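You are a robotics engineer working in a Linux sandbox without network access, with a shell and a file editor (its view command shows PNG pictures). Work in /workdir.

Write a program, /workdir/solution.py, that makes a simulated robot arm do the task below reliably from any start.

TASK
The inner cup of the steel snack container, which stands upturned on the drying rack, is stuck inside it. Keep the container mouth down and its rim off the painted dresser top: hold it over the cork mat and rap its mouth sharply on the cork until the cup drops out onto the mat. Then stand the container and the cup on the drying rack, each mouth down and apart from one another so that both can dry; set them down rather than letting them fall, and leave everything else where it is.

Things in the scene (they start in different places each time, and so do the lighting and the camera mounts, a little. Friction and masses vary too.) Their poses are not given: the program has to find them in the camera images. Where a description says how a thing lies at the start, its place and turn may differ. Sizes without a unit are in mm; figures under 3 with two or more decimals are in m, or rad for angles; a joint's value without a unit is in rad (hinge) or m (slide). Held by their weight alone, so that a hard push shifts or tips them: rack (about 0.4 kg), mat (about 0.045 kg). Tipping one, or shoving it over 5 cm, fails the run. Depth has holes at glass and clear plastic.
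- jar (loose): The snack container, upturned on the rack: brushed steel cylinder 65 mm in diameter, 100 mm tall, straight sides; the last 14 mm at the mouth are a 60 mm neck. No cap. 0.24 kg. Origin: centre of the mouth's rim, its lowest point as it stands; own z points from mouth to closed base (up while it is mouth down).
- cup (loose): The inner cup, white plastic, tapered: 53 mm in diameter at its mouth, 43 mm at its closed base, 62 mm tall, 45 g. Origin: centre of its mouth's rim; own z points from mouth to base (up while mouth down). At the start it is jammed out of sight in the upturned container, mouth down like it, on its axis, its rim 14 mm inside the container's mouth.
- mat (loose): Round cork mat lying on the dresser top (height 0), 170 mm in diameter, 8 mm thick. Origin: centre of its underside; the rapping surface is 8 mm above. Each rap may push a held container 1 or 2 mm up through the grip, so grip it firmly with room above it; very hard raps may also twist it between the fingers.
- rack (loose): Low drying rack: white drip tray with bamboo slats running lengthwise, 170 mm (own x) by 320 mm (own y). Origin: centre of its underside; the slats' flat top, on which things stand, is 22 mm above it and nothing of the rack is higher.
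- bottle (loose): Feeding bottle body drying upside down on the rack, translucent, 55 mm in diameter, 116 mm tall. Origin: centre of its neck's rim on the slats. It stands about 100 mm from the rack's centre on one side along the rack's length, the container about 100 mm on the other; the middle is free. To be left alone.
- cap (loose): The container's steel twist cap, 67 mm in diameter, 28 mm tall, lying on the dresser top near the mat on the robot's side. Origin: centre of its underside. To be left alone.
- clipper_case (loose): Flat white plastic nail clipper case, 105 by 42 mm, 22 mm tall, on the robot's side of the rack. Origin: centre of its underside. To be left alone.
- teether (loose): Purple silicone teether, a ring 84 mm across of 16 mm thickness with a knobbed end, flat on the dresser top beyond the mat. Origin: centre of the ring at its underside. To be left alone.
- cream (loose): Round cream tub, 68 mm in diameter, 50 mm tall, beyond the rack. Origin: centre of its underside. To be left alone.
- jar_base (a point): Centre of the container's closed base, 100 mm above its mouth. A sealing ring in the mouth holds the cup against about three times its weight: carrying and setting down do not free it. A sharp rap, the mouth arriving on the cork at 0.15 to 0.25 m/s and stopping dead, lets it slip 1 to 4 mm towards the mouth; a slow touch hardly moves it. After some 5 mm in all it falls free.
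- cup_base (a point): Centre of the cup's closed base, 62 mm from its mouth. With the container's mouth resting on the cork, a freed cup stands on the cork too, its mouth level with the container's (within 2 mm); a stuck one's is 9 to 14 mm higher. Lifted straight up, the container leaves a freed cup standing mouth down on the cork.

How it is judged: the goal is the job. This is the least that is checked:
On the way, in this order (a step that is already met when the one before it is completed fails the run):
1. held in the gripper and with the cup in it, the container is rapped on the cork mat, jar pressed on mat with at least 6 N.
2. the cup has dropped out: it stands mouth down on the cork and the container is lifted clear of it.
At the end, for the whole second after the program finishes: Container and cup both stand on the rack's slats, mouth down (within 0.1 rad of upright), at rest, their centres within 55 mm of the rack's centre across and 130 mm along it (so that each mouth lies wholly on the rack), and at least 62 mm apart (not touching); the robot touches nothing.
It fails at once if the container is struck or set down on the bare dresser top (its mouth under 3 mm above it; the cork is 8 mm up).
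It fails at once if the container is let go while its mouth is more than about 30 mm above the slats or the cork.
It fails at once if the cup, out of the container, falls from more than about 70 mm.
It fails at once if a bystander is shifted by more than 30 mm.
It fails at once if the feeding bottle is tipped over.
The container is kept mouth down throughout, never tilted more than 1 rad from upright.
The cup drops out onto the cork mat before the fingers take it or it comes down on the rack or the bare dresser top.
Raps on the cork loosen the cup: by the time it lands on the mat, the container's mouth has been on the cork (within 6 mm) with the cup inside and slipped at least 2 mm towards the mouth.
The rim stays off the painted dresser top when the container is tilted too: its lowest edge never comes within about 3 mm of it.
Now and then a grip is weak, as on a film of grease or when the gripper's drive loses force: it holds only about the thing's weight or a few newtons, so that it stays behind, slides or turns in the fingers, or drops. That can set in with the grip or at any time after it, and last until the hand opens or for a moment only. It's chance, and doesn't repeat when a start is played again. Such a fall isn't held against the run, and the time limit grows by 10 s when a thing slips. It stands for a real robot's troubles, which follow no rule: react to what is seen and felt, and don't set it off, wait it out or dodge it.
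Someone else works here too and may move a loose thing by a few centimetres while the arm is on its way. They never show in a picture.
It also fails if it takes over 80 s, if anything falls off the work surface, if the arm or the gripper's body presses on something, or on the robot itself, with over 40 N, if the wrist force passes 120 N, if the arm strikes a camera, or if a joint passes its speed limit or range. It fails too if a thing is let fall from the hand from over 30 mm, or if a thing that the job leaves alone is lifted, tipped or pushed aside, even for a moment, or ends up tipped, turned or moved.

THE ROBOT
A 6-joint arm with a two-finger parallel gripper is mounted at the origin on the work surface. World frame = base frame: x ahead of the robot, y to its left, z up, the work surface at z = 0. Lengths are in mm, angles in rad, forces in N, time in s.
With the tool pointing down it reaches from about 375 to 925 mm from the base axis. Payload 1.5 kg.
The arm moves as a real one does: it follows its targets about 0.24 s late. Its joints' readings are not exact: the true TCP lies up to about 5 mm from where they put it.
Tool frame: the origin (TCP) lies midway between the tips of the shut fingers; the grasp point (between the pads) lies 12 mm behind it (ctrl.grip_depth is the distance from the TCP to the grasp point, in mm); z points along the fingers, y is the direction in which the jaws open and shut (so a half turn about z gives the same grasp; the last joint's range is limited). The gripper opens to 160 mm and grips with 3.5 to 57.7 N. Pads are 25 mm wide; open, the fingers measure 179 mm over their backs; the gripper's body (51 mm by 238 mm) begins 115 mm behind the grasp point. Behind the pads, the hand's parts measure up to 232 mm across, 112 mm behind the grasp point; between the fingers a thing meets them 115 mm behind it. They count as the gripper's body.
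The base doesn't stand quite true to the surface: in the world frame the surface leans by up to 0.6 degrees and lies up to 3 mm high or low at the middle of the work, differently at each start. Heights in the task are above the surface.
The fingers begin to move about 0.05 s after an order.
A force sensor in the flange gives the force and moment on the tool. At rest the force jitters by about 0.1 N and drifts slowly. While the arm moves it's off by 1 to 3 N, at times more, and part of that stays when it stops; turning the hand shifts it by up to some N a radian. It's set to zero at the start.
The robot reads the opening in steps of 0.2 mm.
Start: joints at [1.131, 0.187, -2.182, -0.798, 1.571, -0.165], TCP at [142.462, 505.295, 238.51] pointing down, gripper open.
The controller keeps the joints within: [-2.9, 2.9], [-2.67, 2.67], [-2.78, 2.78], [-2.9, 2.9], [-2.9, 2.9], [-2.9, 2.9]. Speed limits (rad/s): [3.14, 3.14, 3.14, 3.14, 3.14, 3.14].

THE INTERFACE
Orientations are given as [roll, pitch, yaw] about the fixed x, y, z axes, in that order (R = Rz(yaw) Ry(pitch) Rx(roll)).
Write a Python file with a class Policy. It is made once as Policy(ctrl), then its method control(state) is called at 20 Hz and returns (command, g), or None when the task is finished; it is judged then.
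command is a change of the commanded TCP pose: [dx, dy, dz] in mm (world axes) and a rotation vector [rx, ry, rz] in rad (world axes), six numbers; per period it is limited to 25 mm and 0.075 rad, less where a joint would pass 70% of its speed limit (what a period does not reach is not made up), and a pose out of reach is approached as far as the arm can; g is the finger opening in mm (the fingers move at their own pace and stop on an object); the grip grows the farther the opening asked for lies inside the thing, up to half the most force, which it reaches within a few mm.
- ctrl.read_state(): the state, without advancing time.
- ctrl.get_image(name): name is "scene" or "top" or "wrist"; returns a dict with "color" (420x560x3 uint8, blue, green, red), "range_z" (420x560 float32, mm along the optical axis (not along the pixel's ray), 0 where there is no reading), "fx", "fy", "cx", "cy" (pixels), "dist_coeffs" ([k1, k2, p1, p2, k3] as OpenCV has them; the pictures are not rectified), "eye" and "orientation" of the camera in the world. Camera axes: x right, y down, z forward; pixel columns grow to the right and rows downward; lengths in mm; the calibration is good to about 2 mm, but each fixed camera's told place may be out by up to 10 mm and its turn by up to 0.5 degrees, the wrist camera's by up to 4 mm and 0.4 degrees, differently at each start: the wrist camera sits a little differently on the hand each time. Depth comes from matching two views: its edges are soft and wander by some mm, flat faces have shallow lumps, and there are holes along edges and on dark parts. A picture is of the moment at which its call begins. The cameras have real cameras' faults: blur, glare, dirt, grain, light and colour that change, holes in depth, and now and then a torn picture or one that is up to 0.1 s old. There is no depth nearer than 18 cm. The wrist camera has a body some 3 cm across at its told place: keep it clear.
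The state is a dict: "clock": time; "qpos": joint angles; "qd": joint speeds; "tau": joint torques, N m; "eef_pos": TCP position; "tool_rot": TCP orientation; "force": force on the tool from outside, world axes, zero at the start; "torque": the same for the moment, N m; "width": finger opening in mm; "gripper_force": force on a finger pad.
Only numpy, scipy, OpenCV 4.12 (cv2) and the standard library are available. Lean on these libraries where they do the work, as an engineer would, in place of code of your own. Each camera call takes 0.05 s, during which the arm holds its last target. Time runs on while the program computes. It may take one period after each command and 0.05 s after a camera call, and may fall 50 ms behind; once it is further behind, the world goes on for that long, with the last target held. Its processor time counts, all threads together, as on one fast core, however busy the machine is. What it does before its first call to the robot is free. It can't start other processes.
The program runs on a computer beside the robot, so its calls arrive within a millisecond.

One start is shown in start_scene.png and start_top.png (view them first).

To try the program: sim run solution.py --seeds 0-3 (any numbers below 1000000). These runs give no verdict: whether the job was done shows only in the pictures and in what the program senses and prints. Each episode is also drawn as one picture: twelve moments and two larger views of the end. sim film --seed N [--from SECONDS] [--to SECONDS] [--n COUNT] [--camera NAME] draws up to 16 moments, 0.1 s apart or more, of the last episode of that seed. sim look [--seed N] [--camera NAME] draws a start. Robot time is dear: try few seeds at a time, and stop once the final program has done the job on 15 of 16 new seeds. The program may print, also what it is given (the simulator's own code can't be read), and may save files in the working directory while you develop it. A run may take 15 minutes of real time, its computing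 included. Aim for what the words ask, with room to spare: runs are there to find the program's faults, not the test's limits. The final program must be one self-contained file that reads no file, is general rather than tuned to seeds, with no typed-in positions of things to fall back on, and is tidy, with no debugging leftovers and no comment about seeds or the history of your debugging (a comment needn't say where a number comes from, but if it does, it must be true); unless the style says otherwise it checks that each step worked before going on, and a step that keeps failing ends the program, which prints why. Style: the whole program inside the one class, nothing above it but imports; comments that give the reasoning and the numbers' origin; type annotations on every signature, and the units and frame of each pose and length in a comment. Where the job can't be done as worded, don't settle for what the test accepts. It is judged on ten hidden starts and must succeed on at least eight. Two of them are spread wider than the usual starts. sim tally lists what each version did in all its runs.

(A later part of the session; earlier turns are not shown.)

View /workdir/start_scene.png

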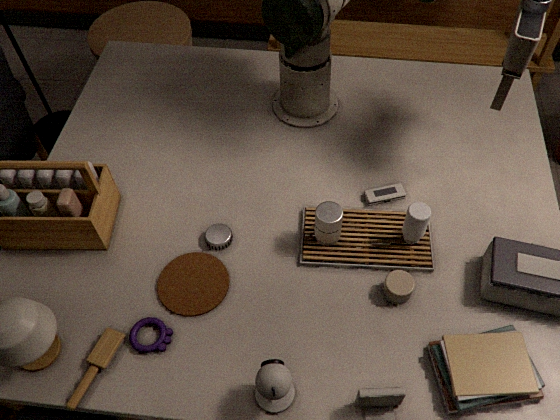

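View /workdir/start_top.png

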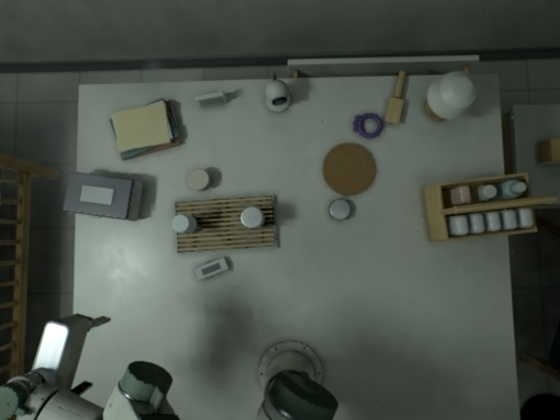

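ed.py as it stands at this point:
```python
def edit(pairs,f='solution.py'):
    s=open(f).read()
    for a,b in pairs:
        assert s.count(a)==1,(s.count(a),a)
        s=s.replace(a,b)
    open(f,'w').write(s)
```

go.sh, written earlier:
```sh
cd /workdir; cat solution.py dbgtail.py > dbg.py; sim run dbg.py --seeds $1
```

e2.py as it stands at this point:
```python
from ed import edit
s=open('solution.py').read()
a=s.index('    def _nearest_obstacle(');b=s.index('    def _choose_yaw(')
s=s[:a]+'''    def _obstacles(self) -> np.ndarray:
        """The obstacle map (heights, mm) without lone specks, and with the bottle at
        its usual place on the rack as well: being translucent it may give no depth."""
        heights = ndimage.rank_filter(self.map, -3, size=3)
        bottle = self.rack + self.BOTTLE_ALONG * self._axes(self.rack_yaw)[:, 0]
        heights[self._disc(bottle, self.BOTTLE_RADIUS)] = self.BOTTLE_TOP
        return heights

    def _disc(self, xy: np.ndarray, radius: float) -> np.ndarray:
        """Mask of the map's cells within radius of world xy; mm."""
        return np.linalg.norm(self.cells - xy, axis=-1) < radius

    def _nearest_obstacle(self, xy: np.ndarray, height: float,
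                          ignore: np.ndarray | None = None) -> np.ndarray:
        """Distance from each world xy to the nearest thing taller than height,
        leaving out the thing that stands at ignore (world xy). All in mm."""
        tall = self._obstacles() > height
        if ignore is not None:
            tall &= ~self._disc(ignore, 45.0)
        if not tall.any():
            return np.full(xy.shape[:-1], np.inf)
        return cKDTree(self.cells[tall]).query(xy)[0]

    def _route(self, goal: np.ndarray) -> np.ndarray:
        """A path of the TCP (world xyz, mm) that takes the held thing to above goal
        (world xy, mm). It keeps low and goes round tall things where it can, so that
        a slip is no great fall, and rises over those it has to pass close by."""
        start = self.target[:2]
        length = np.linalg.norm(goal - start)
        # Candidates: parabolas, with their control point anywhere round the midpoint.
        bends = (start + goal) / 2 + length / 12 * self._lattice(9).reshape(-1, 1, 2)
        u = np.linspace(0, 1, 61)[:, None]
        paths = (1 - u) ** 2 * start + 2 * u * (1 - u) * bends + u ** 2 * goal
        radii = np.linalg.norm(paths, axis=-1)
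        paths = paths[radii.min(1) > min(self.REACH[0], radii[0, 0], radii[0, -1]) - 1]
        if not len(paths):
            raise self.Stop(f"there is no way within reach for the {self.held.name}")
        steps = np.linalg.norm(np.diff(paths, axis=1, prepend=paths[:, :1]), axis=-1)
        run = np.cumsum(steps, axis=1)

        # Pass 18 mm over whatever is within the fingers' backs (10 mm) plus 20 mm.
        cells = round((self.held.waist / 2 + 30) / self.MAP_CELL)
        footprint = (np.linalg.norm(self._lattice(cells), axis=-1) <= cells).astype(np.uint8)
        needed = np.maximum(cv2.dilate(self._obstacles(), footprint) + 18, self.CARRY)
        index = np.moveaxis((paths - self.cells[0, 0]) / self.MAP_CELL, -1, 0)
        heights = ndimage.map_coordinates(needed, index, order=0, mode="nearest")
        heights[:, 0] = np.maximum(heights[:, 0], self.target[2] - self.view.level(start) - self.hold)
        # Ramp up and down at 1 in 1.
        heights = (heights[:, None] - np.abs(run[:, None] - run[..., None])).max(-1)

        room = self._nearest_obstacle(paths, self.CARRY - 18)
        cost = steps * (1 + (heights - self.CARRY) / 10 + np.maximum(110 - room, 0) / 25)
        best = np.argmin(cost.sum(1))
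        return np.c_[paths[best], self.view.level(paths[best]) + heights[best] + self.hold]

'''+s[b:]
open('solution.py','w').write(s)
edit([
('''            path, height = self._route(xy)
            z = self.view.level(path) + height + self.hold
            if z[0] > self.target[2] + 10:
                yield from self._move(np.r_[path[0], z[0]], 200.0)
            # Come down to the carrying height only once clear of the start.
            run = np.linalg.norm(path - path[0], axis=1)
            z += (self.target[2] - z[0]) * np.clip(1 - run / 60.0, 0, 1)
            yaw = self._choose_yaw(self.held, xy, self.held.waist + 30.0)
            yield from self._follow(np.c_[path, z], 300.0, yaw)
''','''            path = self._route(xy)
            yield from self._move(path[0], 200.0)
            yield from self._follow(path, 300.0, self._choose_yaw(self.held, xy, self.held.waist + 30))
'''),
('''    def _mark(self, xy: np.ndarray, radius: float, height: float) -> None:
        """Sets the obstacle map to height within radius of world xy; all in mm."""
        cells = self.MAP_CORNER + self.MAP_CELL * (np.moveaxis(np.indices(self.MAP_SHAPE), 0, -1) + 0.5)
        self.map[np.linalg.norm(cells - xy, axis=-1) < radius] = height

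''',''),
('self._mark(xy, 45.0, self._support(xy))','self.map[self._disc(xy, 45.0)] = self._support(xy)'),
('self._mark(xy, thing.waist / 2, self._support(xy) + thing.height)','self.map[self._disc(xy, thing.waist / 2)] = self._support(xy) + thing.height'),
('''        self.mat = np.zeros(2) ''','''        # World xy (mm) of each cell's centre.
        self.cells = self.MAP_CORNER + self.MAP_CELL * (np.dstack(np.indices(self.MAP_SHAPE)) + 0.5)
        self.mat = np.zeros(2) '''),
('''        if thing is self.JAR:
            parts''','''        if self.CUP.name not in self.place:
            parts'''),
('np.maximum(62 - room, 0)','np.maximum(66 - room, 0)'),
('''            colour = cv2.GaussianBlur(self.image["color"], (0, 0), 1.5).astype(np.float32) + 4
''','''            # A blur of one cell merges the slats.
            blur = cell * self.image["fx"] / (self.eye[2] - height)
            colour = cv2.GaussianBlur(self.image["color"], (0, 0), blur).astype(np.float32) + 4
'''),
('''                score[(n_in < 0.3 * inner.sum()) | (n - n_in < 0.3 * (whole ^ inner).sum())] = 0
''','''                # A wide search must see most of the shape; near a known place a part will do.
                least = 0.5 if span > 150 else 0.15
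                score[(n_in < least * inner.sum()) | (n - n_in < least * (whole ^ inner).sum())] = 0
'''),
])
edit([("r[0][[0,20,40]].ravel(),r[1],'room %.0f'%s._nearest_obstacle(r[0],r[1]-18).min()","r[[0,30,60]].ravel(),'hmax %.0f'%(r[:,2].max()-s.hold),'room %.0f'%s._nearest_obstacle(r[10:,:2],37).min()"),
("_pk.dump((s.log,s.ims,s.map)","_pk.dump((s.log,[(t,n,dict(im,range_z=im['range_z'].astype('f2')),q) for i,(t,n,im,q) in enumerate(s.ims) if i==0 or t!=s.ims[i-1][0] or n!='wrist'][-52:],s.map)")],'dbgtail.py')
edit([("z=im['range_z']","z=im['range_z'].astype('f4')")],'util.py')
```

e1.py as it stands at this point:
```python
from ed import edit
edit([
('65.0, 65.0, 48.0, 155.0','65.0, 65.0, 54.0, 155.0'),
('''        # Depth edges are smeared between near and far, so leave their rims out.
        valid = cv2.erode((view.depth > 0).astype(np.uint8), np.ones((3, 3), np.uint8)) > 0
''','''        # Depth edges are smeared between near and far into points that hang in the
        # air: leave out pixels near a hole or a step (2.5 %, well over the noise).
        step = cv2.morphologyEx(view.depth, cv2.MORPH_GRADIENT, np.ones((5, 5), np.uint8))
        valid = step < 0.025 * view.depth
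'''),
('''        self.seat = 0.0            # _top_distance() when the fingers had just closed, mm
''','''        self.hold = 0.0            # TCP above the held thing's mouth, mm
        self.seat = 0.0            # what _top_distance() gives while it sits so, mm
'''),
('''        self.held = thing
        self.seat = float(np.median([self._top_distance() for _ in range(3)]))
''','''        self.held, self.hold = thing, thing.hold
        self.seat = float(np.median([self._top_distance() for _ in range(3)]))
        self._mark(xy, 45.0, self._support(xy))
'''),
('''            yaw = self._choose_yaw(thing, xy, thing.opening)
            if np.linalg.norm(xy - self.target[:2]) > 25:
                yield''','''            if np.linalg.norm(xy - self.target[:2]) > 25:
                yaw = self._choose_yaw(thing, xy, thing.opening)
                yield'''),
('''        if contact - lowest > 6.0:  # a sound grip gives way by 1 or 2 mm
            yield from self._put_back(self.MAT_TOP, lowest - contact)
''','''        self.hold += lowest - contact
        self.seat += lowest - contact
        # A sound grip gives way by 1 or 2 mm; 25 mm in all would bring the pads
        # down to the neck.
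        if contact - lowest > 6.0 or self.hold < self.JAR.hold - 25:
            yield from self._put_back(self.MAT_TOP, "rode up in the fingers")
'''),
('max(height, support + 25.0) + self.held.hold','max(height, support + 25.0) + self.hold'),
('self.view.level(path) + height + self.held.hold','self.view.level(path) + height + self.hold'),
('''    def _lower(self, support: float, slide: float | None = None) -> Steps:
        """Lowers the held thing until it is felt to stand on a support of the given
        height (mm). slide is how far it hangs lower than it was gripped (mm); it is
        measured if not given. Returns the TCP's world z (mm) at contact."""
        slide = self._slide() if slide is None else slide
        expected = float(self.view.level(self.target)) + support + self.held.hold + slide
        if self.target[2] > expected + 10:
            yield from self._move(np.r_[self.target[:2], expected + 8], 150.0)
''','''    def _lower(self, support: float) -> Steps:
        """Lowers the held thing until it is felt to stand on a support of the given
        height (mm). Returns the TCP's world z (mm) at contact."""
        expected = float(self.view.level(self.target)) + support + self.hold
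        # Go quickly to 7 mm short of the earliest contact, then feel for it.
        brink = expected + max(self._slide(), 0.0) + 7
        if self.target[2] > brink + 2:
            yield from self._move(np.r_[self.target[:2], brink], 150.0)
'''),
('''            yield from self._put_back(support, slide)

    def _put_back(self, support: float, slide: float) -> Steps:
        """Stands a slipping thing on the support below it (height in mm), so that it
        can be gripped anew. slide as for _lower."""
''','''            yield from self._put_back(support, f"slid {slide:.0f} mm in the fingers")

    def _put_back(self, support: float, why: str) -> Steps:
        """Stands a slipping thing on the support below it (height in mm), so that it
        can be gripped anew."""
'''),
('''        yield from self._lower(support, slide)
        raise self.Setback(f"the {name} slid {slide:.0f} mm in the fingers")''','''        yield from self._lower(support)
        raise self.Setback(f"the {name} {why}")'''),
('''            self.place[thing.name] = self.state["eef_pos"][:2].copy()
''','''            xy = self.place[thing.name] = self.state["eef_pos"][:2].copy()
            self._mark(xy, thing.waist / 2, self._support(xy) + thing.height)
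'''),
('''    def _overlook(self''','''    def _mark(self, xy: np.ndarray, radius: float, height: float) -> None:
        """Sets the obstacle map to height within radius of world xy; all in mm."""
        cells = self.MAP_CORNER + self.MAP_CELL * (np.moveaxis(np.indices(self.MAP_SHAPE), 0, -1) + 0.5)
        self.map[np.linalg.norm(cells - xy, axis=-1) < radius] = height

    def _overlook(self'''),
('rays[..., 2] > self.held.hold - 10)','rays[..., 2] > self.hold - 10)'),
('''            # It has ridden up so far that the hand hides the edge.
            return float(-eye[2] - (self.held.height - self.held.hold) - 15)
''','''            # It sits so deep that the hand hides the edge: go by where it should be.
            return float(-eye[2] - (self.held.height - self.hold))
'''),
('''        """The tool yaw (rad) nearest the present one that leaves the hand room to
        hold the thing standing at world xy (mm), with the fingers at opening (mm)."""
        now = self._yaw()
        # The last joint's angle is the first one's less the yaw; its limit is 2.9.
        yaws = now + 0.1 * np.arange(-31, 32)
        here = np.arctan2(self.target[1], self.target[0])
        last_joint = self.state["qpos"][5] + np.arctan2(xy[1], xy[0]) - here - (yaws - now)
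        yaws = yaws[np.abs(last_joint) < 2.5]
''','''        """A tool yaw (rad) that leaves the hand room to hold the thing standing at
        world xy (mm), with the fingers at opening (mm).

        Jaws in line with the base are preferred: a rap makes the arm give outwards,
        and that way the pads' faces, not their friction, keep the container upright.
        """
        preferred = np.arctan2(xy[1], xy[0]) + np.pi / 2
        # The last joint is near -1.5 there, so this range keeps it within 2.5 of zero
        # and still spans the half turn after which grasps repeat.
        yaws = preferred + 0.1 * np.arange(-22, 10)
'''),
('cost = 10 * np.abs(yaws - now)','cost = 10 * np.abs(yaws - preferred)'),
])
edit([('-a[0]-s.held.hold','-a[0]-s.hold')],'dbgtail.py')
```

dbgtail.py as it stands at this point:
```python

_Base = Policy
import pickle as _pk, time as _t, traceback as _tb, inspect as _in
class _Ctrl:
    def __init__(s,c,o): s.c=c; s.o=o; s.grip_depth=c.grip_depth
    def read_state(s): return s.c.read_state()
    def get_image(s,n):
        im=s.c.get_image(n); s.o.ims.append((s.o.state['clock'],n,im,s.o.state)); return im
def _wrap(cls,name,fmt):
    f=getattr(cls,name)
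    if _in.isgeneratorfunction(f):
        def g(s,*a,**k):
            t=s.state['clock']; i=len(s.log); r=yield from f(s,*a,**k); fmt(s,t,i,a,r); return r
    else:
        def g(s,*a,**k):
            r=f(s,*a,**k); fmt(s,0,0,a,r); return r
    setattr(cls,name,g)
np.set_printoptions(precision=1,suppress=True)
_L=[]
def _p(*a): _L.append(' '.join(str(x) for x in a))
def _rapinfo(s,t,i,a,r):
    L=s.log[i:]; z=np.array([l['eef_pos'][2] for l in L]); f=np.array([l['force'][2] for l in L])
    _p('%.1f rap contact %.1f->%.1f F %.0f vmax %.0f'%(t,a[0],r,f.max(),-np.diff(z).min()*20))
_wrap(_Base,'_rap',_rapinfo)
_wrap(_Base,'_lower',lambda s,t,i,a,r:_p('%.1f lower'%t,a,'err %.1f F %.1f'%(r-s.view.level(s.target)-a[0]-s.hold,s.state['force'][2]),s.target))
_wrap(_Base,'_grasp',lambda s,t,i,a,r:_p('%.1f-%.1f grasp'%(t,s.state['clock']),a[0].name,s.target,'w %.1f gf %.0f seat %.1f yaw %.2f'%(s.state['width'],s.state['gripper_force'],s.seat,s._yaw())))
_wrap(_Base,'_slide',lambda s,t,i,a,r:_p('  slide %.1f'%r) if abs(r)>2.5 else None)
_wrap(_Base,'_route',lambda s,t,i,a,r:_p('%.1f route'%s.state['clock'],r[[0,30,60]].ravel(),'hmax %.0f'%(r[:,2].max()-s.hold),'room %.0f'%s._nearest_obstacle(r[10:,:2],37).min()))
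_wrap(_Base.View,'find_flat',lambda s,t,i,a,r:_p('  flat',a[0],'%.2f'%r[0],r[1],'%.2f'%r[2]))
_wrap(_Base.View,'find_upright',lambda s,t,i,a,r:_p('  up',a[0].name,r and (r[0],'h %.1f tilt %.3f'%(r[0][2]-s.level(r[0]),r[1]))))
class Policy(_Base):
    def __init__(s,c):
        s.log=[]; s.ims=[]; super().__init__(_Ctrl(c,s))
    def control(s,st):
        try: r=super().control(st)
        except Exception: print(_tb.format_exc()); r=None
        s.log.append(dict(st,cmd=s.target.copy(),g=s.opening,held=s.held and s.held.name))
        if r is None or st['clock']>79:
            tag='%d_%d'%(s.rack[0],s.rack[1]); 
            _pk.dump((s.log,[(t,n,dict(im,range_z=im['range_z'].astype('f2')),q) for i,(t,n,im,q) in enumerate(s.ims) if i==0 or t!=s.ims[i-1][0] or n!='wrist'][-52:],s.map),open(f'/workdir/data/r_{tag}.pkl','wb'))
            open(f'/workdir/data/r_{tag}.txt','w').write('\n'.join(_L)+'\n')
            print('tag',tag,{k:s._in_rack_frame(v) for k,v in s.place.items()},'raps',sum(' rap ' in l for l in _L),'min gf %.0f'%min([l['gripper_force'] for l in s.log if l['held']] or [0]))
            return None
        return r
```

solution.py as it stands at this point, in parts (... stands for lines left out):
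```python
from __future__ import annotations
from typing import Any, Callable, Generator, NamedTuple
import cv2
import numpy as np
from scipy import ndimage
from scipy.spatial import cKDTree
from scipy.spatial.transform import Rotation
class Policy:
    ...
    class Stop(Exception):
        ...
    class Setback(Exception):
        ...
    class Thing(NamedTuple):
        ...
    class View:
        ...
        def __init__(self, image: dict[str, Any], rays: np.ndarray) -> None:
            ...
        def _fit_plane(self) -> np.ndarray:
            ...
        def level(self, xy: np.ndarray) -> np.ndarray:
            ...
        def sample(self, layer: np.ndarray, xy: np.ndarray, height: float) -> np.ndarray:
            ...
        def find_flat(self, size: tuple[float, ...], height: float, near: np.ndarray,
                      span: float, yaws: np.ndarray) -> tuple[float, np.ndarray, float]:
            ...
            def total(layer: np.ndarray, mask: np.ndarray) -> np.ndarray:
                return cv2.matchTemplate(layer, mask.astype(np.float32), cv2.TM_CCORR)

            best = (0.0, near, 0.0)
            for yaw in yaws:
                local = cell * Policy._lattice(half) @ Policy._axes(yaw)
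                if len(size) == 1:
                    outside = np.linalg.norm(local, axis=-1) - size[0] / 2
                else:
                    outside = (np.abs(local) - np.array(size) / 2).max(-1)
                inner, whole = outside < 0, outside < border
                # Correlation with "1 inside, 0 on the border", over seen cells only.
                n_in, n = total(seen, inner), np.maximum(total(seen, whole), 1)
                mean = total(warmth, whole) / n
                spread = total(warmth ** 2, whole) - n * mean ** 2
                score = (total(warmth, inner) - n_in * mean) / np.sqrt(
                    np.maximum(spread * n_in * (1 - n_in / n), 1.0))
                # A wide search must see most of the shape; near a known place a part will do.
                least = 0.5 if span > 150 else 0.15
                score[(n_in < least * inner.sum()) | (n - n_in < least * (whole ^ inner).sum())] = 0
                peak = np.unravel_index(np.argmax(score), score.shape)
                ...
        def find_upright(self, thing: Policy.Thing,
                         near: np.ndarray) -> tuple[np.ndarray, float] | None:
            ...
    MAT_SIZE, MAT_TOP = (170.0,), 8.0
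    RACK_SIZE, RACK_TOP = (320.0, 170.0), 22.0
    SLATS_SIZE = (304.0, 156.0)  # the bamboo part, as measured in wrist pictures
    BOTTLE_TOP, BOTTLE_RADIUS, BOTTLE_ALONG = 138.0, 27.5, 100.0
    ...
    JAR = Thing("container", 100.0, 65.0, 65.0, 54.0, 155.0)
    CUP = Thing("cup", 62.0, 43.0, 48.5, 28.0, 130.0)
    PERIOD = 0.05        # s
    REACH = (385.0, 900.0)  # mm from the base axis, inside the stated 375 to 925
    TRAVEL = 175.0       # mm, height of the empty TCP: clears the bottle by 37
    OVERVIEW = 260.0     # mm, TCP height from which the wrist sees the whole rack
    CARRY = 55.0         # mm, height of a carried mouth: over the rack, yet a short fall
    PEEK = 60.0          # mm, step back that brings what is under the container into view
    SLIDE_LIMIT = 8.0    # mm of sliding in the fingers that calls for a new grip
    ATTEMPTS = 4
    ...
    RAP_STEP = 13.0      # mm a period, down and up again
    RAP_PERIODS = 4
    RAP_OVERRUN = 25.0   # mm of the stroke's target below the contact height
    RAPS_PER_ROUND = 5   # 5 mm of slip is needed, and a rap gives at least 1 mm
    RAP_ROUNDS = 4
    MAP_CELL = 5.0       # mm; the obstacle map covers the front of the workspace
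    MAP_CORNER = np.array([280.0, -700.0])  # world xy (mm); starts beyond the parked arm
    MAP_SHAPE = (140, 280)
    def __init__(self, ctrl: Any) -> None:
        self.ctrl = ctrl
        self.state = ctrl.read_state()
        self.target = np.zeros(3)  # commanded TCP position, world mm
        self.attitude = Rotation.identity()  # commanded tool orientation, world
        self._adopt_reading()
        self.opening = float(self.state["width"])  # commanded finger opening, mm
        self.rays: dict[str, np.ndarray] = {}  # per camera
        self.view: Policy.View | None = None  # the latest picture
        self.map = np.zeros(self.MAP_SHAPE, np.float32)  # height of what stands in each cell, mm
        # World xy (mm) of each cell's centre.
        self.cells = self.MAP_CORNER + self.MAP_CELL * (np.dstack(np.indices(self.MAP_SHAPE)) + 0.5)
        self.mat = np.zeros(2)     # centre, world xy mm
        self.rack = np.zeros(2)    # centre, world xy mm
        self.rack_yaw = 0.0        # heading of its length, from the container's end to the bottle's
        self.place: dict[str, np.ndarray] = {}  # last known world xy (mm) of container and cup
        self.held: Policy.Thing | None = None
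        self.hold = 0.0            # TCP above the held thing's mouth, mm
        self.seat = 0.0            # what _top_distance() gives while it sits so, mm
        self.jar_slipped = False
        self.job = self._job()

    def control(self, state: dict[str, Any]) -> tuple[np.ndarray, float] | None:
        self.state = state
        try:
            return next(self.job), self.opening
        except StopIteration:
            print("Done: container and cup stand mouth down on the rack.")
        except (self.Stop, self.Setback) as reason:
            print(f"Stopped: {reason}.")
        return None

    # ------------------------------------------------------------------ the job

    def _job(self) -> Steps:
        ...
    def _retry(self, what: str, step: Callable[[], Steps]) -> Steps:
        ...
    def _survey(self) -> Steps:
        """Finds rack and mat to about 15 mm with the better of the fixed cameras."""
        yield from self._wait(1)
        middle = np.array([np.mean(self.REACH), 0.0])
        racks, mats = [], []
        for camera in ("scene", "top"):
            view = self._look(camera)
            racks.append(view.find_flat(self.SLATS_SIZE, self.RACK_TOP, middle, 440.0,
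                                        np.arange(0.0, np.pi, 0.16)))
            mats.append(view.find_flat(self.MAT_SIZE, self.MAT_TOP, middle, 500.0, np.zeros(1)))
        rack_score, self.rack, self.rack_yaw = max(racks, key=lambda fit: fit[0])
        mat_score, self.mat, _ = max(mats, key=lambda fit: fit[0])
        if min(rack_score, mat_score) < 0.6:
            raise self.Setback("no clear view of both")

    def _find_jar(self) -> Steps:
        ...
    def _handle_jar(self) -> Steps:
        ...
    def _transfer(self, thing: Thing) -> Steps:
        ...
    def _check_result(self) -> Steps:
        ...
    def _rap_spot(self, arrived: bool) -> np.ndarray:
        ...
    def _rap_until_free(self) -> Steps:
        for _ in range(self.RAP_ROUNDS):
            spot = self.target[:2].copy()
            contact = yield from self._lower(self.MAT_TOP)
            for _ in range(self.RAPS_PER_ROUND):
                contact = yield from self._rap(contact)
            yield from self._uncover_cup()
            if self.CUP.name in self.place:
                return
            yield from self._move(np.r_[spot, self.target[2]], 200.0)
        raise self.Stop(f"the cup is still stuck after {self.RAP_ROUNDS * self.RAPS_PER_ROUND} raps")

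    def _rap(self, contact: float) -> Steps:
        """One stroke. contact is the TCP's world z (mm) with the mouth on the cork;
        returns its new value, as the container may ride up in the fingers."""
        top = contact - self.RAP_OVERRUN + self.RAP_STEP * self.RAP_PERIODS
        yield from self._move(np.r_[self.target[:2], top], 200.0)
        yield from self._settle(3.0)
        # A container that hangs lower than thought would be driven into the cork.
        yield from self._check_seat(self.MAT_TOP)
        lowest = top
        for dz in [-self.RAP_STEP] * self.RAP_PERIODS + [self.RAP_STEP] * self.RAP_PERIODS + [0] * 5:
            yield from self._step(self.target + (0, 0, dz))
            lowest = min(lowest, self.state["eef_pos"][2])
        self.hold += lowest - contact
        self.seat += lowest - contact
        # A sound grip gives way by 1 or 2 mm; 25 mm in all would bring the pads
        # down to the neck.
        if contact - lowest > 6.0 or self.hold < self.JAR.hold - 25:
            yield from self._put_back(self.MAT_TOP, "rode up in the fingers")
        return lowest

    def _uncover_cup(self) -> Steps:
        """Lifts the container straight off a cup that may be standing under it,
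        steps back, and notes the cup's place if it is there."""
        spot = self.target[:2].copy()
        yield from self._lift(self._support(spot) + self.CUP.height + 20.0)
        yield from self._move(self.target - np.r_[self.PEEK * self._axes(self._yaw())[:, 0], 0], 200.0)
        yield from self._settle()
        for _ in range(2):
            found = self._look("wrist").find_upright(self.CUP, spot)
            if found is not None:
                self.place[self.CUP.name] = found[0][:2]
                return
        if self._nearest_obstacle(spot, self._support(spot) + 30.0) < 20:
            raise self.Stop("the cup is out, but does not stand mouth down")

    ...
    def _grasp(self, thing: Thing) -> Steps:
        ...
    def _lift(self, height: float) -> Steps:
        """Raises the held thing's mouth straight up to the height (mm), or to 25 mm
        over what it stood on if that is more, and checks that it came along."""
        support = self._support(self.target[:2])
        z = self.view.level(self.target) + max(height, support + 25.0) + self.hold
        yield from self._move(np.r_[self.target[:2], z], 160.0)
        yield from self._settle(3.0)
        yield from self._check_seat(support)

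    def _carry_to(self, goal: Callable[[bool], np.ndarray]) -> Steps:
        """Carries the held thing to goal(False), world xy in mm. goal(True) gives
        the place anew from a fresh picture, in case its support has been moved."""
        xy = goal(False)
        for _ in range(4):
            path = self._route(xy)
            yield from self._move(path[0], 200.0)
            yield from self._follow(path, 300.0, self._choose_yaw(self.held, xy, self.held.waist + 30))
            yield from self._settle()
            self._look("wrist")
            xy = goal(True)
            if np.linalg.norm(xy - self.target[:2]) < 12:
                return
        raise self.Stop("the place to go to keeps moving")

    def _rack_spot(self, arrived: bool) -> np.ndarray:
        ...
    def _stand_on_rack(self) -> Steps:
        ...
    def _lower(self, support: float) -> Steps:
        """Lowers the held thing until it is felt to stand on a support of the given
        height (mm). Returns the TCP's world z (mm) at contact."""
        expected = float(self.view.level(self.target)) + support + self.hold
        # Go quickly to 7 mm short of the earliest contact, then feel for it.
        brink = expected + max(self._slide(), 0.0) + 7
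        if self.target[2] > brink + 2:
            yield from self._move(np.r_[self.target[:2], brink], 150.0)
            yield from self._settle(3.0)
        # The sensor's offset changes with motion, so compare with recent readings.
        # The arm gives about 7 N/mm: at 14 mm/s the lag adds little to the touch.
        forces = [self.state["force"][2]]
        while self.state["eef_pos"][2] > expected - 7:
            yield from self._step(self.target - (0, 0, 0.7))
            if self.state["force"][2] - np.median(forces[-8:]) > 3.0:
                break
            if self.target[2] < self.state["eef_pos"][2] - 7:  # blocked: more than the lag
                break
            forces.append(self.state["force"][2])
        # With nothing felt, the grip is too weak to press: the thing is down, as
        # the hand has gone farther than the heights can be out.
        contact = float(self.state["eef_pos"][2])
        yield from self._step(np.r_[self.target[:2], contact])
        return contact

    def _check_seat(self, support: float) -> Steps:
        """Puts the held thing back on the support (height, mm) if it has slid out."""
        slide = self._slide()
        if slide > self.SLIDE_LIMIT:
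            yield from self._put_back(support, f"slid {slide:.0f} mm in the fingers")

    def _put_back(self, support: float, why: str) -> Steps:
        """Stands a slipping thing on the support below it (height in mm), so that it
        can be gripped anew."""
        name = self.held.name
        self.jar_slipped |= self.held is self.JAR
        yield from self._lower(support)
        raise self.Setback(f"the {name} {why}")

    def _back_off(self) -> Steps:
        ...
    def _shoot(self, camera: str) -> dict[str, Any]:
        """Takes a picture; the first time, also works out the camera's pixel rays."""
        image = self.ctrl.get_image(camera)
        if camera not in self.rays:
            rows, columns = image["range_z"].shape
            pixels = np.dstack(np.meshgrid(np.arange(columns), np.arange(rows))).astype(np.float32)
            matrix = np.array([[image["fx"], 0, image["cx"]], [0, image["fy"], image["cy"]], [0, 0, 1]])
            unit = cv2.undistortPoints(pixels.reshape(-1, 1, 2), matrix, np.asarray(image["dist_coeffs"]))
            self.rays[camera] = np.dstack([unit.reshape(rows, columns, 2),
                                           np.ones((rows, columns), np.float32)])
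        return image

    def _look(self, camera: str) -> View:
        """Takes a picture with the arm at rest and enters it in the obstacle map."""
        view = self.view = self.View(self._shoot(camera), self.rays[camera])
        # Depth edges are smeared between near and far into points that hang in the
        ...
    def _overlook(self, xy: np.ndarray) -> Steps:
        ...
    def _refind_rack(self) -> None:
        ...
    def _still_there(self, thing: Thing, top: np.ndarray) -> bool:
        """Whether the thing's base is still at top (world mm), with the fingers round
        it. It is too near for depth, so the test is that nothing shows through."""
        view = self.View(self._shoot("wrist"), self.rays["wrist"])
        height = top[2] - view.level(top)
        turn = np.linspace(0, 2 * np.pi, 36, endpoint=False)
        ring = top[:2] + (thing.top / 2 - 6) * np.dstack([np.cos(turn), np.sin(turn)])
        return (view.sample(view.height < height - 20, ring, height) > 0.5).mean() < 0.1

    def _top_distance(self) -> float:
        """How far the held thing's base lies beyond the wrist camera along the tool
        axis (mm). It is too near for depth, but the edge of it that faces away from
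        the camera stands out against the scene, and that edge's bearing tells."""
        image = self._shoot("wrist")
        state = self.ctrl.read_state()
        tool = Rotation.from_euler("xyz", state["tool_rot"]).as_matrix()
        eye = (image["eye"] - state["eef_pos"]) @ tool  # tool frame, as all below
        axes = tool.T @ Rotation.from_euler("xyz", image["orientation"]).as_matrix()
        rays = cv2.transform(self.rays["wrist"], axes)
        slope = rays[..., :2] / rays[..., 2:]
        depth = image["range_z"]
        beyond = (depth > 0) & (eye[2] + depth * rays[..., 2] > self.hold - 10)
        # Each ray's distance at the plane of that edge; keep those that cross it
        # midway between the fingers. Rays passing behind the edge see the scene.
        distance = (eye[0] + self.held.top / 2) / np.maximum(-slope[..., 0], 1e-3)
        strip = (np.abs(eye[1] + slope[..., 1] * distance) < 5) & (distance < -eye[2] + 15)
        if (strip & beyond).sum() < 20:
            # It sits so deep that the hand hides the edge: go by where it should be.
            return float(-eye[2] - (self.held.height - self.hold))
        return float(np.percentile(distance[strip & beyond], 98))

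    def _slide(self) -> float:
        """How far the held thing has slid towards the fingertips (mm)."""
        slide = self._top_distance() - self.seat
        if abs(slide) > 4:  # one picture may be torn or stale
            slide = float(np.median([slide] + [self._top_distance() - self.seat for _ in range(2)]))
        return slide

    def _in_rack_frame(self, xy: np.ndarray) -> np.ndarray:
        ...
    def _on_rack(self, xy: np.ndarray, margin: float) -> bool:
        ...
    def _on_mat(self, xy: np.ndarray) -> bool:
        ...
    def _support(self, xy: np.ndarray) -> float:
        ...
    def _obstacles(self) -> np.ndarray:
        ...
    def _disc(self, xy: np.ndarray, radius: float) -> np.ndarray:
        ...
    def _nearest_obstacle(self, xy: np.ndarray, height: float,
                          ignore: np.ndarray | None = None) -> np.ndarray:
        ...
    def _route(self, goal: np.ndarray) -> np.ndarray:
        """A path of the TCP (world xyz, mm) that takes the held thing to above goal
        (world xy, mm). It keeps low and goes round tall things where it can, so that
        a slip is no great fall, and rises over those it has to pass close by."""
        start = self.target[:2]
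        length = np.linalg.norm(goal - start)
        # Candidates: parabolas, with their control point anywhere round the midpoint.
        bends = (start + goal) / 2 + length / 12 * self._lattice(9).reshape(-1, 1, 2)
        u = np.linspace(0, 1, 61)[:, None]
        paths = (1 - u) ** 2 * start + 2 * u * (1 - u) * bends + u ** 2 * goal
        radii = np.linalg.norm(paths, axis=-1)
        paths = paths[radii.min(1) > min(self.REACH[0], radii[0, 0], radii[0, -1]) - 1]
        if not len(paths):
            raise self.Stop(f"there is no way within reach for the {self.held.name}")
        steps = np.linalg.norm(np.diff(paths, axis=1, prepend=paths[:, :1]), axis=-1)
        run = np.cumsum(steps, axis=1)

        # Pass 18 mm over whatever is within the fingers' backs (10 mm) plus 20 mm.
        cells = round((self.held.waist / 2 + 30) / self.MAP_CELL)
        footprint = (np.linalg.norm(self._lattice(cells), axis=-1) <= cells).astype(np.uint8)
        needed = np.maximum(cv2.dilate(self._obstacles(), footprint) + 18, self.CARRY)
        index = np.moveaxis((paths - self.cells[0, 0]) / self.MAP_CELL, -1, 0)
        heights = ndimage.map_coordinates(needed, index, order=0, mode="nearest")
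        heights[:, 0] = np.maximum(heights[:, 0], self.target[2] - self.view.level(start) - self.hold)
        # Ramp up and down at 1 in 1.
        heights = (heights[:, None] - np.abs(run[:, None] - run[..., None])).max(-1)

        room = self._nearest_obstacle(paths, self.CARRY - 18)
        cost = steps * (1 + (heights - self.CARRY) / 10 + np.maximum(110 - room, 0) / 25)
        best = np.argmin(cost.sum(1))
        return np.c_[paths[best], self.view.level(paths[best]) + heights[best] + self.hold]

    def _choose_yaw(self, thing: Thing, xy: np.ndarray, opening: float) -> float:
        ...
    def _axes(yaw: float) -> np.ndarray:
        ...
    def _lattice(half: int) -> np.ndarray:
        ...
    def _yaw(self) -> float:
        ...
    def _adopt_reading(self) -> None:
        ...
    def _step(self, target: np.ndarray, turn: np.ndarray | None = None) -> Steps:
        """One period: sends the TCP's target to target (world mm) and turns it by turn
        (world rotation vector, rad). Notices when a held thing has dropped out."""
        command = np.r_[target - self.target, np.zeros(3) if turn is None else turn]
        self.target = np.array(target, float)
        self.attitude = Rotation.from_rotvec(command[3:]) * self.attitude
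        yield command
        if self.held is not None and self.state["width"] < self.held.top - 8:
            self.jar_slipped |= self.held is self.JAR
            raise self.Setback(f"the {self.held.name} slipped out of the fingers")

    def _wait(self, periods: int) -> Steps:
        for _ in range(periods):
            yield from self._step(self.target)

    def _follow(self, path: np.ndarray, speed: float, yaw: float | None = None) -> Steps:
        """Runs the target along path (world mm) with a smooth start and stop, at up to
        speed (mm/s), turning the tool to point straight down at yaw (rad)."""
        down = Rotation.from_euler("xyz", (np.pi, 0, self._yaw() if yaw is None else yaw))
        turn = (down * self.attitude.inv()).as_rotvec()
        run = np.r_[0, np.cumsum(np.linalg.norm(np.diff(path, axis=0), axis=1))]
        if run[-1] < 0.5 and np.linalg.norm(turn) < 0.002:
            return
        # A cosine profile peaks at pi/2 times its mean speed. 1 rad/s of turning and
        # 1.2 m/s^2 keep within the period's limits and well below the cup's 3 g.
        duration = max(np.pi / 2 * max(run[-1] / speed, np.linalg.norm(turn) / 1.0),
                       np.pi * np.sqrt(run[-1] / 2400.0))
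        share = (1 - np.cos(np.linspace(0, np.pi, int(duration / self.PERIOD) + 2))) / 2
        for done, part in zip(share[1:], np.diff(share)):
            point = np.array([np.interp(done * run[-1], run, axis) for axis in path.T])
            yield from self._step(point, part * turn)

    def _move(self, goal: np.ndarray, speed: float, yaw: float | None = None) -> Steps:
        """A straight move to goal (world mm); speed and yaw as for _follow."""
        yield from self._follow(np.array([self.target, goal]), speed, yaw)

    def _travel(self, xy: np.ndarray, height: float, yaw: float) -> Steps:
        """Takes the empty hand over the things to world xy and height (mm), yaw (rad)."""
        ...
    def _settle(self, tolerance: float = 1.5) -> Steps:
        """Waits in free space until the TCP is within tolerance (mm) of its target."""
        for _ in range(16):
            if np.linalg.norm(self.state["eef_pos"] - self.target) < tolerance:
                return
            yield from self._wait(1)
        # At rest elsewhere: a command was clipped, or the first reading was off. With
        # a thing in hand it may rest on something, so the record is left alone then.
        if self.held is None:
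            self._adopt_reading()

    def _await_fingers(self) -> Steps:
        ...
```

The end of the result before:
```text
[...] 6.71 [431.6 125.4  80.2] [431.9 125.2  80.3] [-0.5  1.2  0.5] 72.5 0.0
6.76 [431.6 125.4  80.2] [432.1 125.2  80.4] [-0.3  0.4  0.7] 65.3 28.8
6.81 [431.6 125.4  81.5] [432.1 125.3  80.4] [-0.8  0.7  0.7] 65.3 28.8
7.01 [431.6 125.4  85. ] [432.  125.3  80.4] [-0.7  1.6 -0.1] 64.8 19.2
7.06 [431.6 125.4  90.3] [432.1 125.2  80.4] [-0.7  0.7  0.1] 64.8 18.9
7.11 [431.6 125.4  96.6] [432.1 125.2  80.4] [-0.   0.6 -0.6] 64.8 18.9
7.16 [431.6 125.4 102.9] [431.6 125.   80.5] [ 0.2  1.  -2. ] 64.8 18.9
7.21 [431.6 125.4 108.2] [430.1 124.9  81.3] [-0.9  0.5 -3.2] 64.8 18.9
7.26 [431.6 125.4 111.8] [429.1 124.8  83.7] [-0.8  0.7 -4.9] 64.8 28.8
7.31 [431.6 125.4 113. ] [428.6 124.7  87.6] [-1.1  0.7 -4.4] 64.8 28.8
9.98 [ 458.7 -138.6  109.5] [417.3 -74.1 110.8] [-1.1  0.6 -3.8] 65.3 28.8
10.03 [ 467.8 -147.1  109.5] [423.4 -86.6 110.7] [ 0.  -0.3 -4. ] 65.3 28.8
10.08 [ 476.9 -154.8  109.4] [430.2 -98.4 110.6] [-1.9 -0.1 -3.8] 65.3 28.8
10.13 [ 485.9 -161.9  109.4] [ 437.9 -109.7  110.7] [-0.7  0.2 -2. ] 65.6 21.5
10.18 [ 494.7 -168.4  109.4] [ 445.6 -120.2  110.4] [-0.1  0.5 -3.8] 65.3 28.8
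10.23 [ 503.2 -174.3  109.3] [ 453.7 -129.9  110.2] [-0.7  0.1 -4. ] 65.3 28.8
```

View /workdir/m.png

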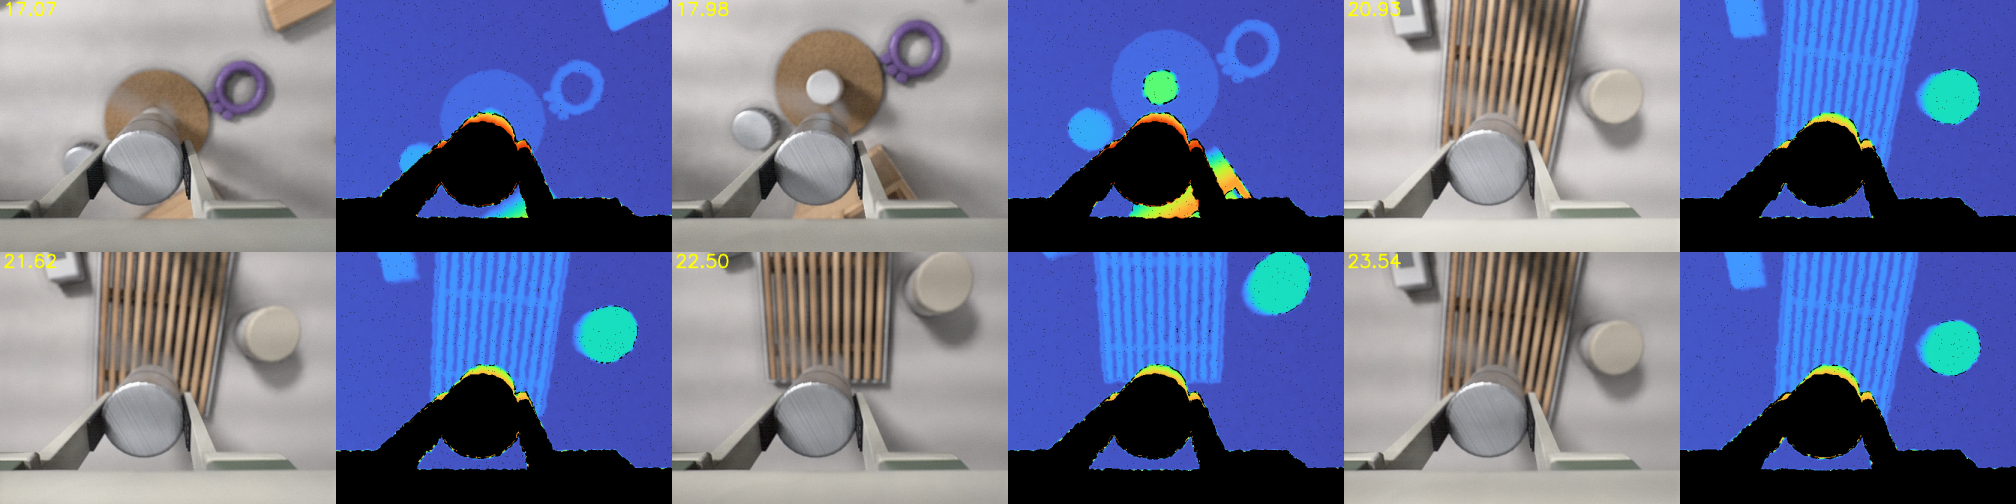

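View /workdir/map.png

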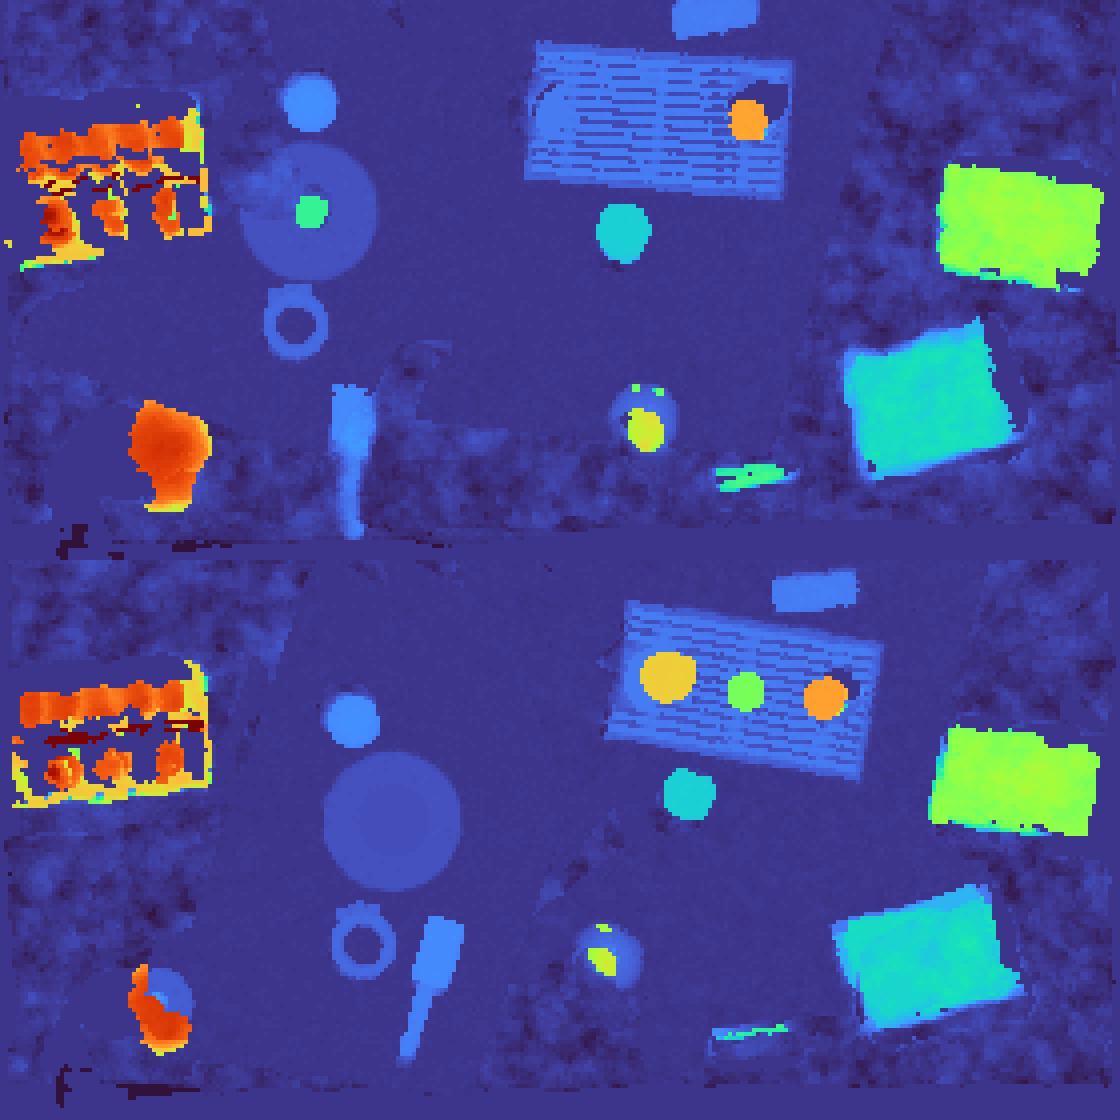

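```bash
cd /workdir; cat > e3.py <<'E'
from ed import edit
s=open('solution.py').read()
a=s.index('    def _top_distance(');b=s.index('    def _slide(')
s=s[:a]+'''    def _top_distance(self) -> float:
        """How far the held thing's base lies beyond the wrist camera along the tool
        axis (mm). It is too near for depth, but the edge of it that faces away from
        the camera stands out against the scene, and that edge's bearing tells."""
        depth = self._shoot("wrist")["range_z"]
        eye, rays = self.wrist_eye, self.wrist_rays  # tool frame, as all below
        slope = rays[..., :2] / rays[..., 2:]
        beyond = (depth > 0) & (eye[2] + depth * rays[..., 2] > self.hold - 10)
        # Each ray's distance at the plane of that edge; keep those that cross it
        # midway between the fingers. Rays passing behind the edge see the scene.
        distance = (eye[0] + self.held.top / 2) / np.maximum(-slope[..., 0], 1e-3)
        strip = (np.abs(eye[1] + slope[..., 1] * distance) < 5) & (distance < -eye[2] + 15)
        if (strip & beyond).sum() < 20:
            # It sits so deep that the hand hides the edge: go by where it should be.
            return float(-eye[2] - (self.held.height - self.hold))
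        return float(np.percentile(distance[strip & beyond], 98))

'''+s[b:]
a=s.index('    def _follow(');b=s.index('    def _move(')
s=s[:a]+'''    def _follow(self, path: np.ndarray, speed: float, yaw: float | None = None,
                watch: bool = False) -> Steps:
        """Runs the target along path (world mm) with a smooth start and stop, at up to
        speed (mm/s), turning the tool to point straight down at yaw (rad). With watch,
        it looks at the held thing on the way and rises by as much as that slides."""
        down = Rotation.from_euler("xyz", (np.pi, 0, self._yaw() if yaw is None else yaw))
        turn = (down * self.attitude.inv()).as_rotvec()
        run = np.r_[0, np.cumsum(np.linalg.norm(np.diff(path, axis=0), axis=1))]
        if run[-1] < 0.5 and np.linalg.norm(turn) < 0.002:
            return
        # A cosine profile peaks at pi/2 times its mean speed. 0.7 rad/s of turning and
        # 1.2 m/s^2 keep within the period's limits and well below the cup's 3 g.
        duration = max(np.pi / 2 * max(run[-1] / speed, np.linalg.norm(turn) / 0.7),
                       np.pi * np.sqrt(run[-1] / 2400.0))
        shares = (1 - np.cos(np.linspace(0, np.pi, int(duration / self.PERIOD) + 2))) / 2
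        done, hold = 0.0, self.hold
        for count, share in enumerate(shares[1:], 1):
            if watch and count % 4 == 0 and share < 1:
                # The picture takes this period; the next step makes up for it.
                yield from self._watch_seat()
                continue
            point = np.array([np.interp(share * run[-1], run, axis) for axis in path.T])
            yield from self._step(point + (0, 0, self.hold - hold), (share - done) * turn)
            done = share

'''+s[b:]
open('solution.py','w').write(s)
edit([
('''                peak = np.unravel_index''','''                if span <= 150:
                    # With both ends hidden the rack fits anywhere along its length: so
                    # a shift has to earn itself (a real one gains several times this).
                    score -= 0.0007 * cell * np.linalg.norm(Policy._lattice(steps), axis=-1)
                peak = np.unravel_index'''),
('''        self.view: Policy.View''','''        # The wrist camera's place (mm) and pixel rays in the tool frame.
        self.wrist_eye, self.wrist_rays = np.zeros(3), np.zeros(0)
        self.view: Policy.View'''),
('''                                           np.ones((rows, columns), np.float32)])
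''','''                                           np.ones((rows, columns), np.float32)])
            if camera == "wrist":  # the arm is at rest for its first picture
                tool = Rotation.from_euler("xyz", self.state["tool_rot"])
                turn = tool.inv() * Rotation.from_euler("xyz", image["orientation"])
                self.wrist_eye = tool.inv().apply(image["eye"] - self.state["eef_pos"])
                self.wrist_rays = cv2.transform(self.rays[camera], turn.as_matrix())
'''),
('''        yield from self._wait(1)
        middle''','''        self._shoot("wrist")
        yield from self._wait(1)
        middle'''),
('''            yield from self._follow(path, 300.0, self._choose_yaw(self.held, xy, self.held.waist + 30))
''','''            yaw = self._choose_yaw(self.held, xy, self.held.waist + 30.0)
            # At 240 mm/s the double step after a picture is still within one period's.
            yield from self._follow(path, 240.0, yaw, watch=True)
'''),
('''        command = np.r_[target - self.target, np.zeros(3) if turn is None else turn]
        self.target = np.array(target, float)
''','''        shift = target - self.target
        shift *= 24.5 / max(np.linalg.norm(shift), 24.5)  # the limit is 25 mm a period
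        command = np.r_[shift, np.zeros(3) if turn is None else turn]
        self.target = self.target + shift
'''),
('''    def _put_back(self''','''    def _watch_seat(self) -> Steps:
        """On the way: a thing that slides is put down at once if there is free room on
        the rack or the cork below it. Over the paint it has to be carried on."""
        slide = self._slide()
        if slide <= self.SLIDE_LIMIT:
            return
        self._shift_seat(slide)
        self.jar_slipped |= self.held is self.JAR
        here = self.state["eef_pos"][:2]
        support = self._support(here)
        if ((self._on_rack(here, 38.0) or self._on_mat(here))
                and self._nearest_obstacle(here, support + 15.0) > 55):
            yield from self._step(np.r_[here, self.target[2]])
            yield from self._move(np.r_[here, self.target[2]], 240.0)
            yield from self._wait(5)
            yield from self._put_back(support, f"slid {slide:.0f} mm in the fingers")

    def _shift_seat(self, slide: float) -> None:
        """Notes that the held thing sits slide (mm) nearer the fingertips than it did."""
        self.hold += slide
        self.seat += slide

    def _put_back(self'''),
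('''        self.hold += lowest - contact
        self.seat += lowest - contact
''','''        self._shift_seat(lowest - contact)
'''),
('''        contact = float(self.state["eef_pos"][2])
''','''        contact = float(self.state["eef_pos"][2])
        self._shift_seat(contact - expected)
'''),
('''            contact = yield from self._lower(self.MAT_TOP)
''','''            contact = yield from self._lower(self.MAT_TOP)
            if self.hold > self.JAR.hold + self.SLIDE_LIMIT:
                raise self.Setback("the container has slid too far out of the fingers to rap")
'''),
('self.CUP.height + 20.0)','self.CUP.height + self.HEADROOM)'),
('''to the height (mm), or to 25 mm
        over what it stood on if that is more, and checks that it came along."""''','''to the height (mm), and checks
        that it came along."""'''),
('max(height, support + 25.0) + self.hold','height + self.hold'),
('''    PEEK = ''','''    HEADROOM = 24.0      # mm, under a carried mouth when it passes over something
    PEEK = '''),
("# Pass 18 mm over whatever","# Pass over whatever"),
('footprint) + 18,','footprint) + self.HEADROOM,'),
('paths, self.CARRY - 18)','paths, self.CARRY - self.HEADROOM)'),
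])
edit([("'err %.1f F %.1f'%(r-s.view.level(s.target)-a[0]-s.hold,","'hold %.1f F %.1f'%(s.hold,"),
("_p('  slide %.1f'%r) if abs(r)>2.5","_p('  %.2f slide %.1f'%(s.state['clock'],r)) if abs(r)>4"),
("        return r\n","        return (r[0],s.fault(st,r[1]))\n    def fault(s,st,g): return g\n") if 0 else ("            return None\n        return r\n","            return None\n        return (r[0],s.fault(st,r[1]))\n    def fault(s,st,g): return g\n"),
("tag='%d_%d'%(s.rack[0],s.rack[1]); ","tag='%d_%d'%(s.rack[0],s.rack[1])+getattr(s,'name','')")],'dbgtail.py')
E
python3 e3.py; cat > fault.sh <<'E'
# usage: fault.sh name seeds 'trigger expr' width_offset periods
cd /workdir; cat solution.py dbgtail.py > f_$1.py; cat >> f_$1.py <<F
    name='$1'; ft=None; over=False
    def fault(s,st,g):
        h=s.held and s.held.name; out='cup' in s.place; xy=st['eef_pos'][:2]; sup=s._support(xy); dm=np.linalg.norm(xy-s.mat)
        d=np.linalg.norm(xy-s.place[h]) if h else 0
        if s.ft is None and h and ($3): s.ft=0; s.fw=st['width']; print('FAULT at',st['clock'],st['eef_pos'])
        if s.ft is not None and not s.over:
            s.ft+=1
            if not h or s.ft>$5: s.over=True
            else: return s.fw+($4)
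        return g
F
sim run f_$1.py --seeds $2 | grep -v "^1 run"
E
rm data/r_*; bash go.sh 6; bash fault.sh weak 4 "h=='container'" -0.2 9999;  bash fault.sh stay 5 "h=='container'" 1.0 9999; bash fault.sh cupdrop 7-8 "h=='cup' and dm>130" 4 3; bash fault.sh jardrop 9-10 "h=='container' and not out and dm<170" 3 4
```

```text
seed 6: ran (39.88 s, 0.47 s of it while the program computed)
  peaks (forces smoothed over 0.04 s; joint_speed as a share of its limit): {'wrist_N': 33.12, 'joint_speed': 0.36}
  printed:
    Done: container and cup stand mouth down on the rack.
    tag 430_124 {'container': array([-97.3,  -1.2]), 'cup': array([ 0. , -1.7])} raps 5 min gf 29
seed 6 drawn, picture: /workdir/pics/film_21_6.png
1 run
seed 4: ran (38.48 s, 0.42 s of it while the program computed)
  peaks (forces smoothed over 0.04 s; joint_speed as a share of its limit): {'wrist_N': 20.65, 'joint_speed': 0.36}
  printed:
    FAULT at 7.6667 [497.6   1.5  76.9]
    Done: container and cup stand mouth down on the rack.
    tag 470_-104weak {'container': array([-101.9,    1.1]), 'cup': array([ 0.8, -0.1])} raps 5 min gf 12
seed 4 drawn, picture: /workdir/pics/film_22_4.png
seed 5: ran (51.48 s, 0.53 s of it while the program computed)
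  peaks (forces smoothed over 0.04 s; joint_speed as a share of its limit): {'wrist_N': 28.92, 'joint_speed': 0.36}
  printed:
    FAULT at 7.6917 [ 451.3 -197.6   73.7]
    11.9 s, emptying and racking the container: the container slid 32 mm in the fingers.
    Done: container and cup stand mouth down on the rack.
    tag 474_-104stay {'container': array([-100. ,   -0.7]), 'cup': array([ 4.6, -5.5])} raps 5 min gf 0
seed 5 drawn, picture: /workdir/pics/film_23_5.png
seed 7: ran (47.87 s, 0.57 s of it while the program computed)
  peaks (forces smoothed over 0.04 s; joint_speed as a share of its limit): {'wrist_N': 34.12, 'joint_speed': 0.32}
  printed:
    FAULT at 32.7917 [580.3 -67.   86.1]
    33.4 s, racking the cup: the cup slipped out of the fingers.
    Done: container and cup stand mouth down on the rack.
    tag 442_232cupdrop {'container': array([-99.1,   0.5]), 'cup': array([ 4.7, -0.7])} raps 5 min gf 0
seed 8: ran (52.45 s, 0.55 s of it while the program computed)
  peaks (forces smoothed over 0.04 s; joint_speed as a share of its limit): {'wrist_N': 34.09, 'joint_speed': 0.29}
  printed:
    FAULT at 37.6083 [459.6 -80.4  84.3]
    38.2 s, racking the cup: the cup slipped out of the fingers.
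    Done: container and cup stand mouth down on the rack.
    tag 582_180cupdrop {'container': array([-100.1,    0.6]), 'cup': array([ 0.7, -3.4])} raps 5 min gf 0
seed 7 drawn, picture: /workdir/pics/film_25_7.png
seed 8 drawn, picture: /workdir/pics/film_25_8.png
2 run
seed 9: ran (39.63 s, 0.48 s of it while the program computed)
  peaks (forces smoothed over 0.04 s; joint_speed as a share of its limit): {'wrist_N': 12.41, 'joint_speed': 0.3}
  printed:
    FAULT at 10.8583 [ 434.2 -106.8  110.8]
    11.6 s, emptying and racking the container: the container slipped out of the fingers.
    The cup came out when the container slipped, not on the cork.
    Done: container and cup stand mouth down on the rack.
    tag 514_112jardrop {'container': array([-101.1,    3.4]), 'cup': array([-0.7,  3. ])} raps 0 min gf 0
seed 10: ran (38.43 s, 0.57 s of it while the program computed)
  peaks (forces smoothed over 0.04 s; joint_speed as a share of its limit): {'wrist_N': 10.15, 'joint_speed': 0.32}
  printed:
    FAULT at 11.2667 [540.6  43.7 113.9]
    11.9 s, emptying and racking the container: the container slipped out of the fingers.
    The cup came out when the container slipped, not on the cork.
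    Done: container and cup stand mouth down on the rack.
    tag 646_-160jardrop {'container': array([-99.2,   0.9]), 'cup': array([0.3, 1.5])} raps 0 min gf 0
seed 9 drawn, picture: /workdir/pics/film_27_9.png
seed 10 drawn, picture: /workdir/pics/film_27_10.png
2 run
```

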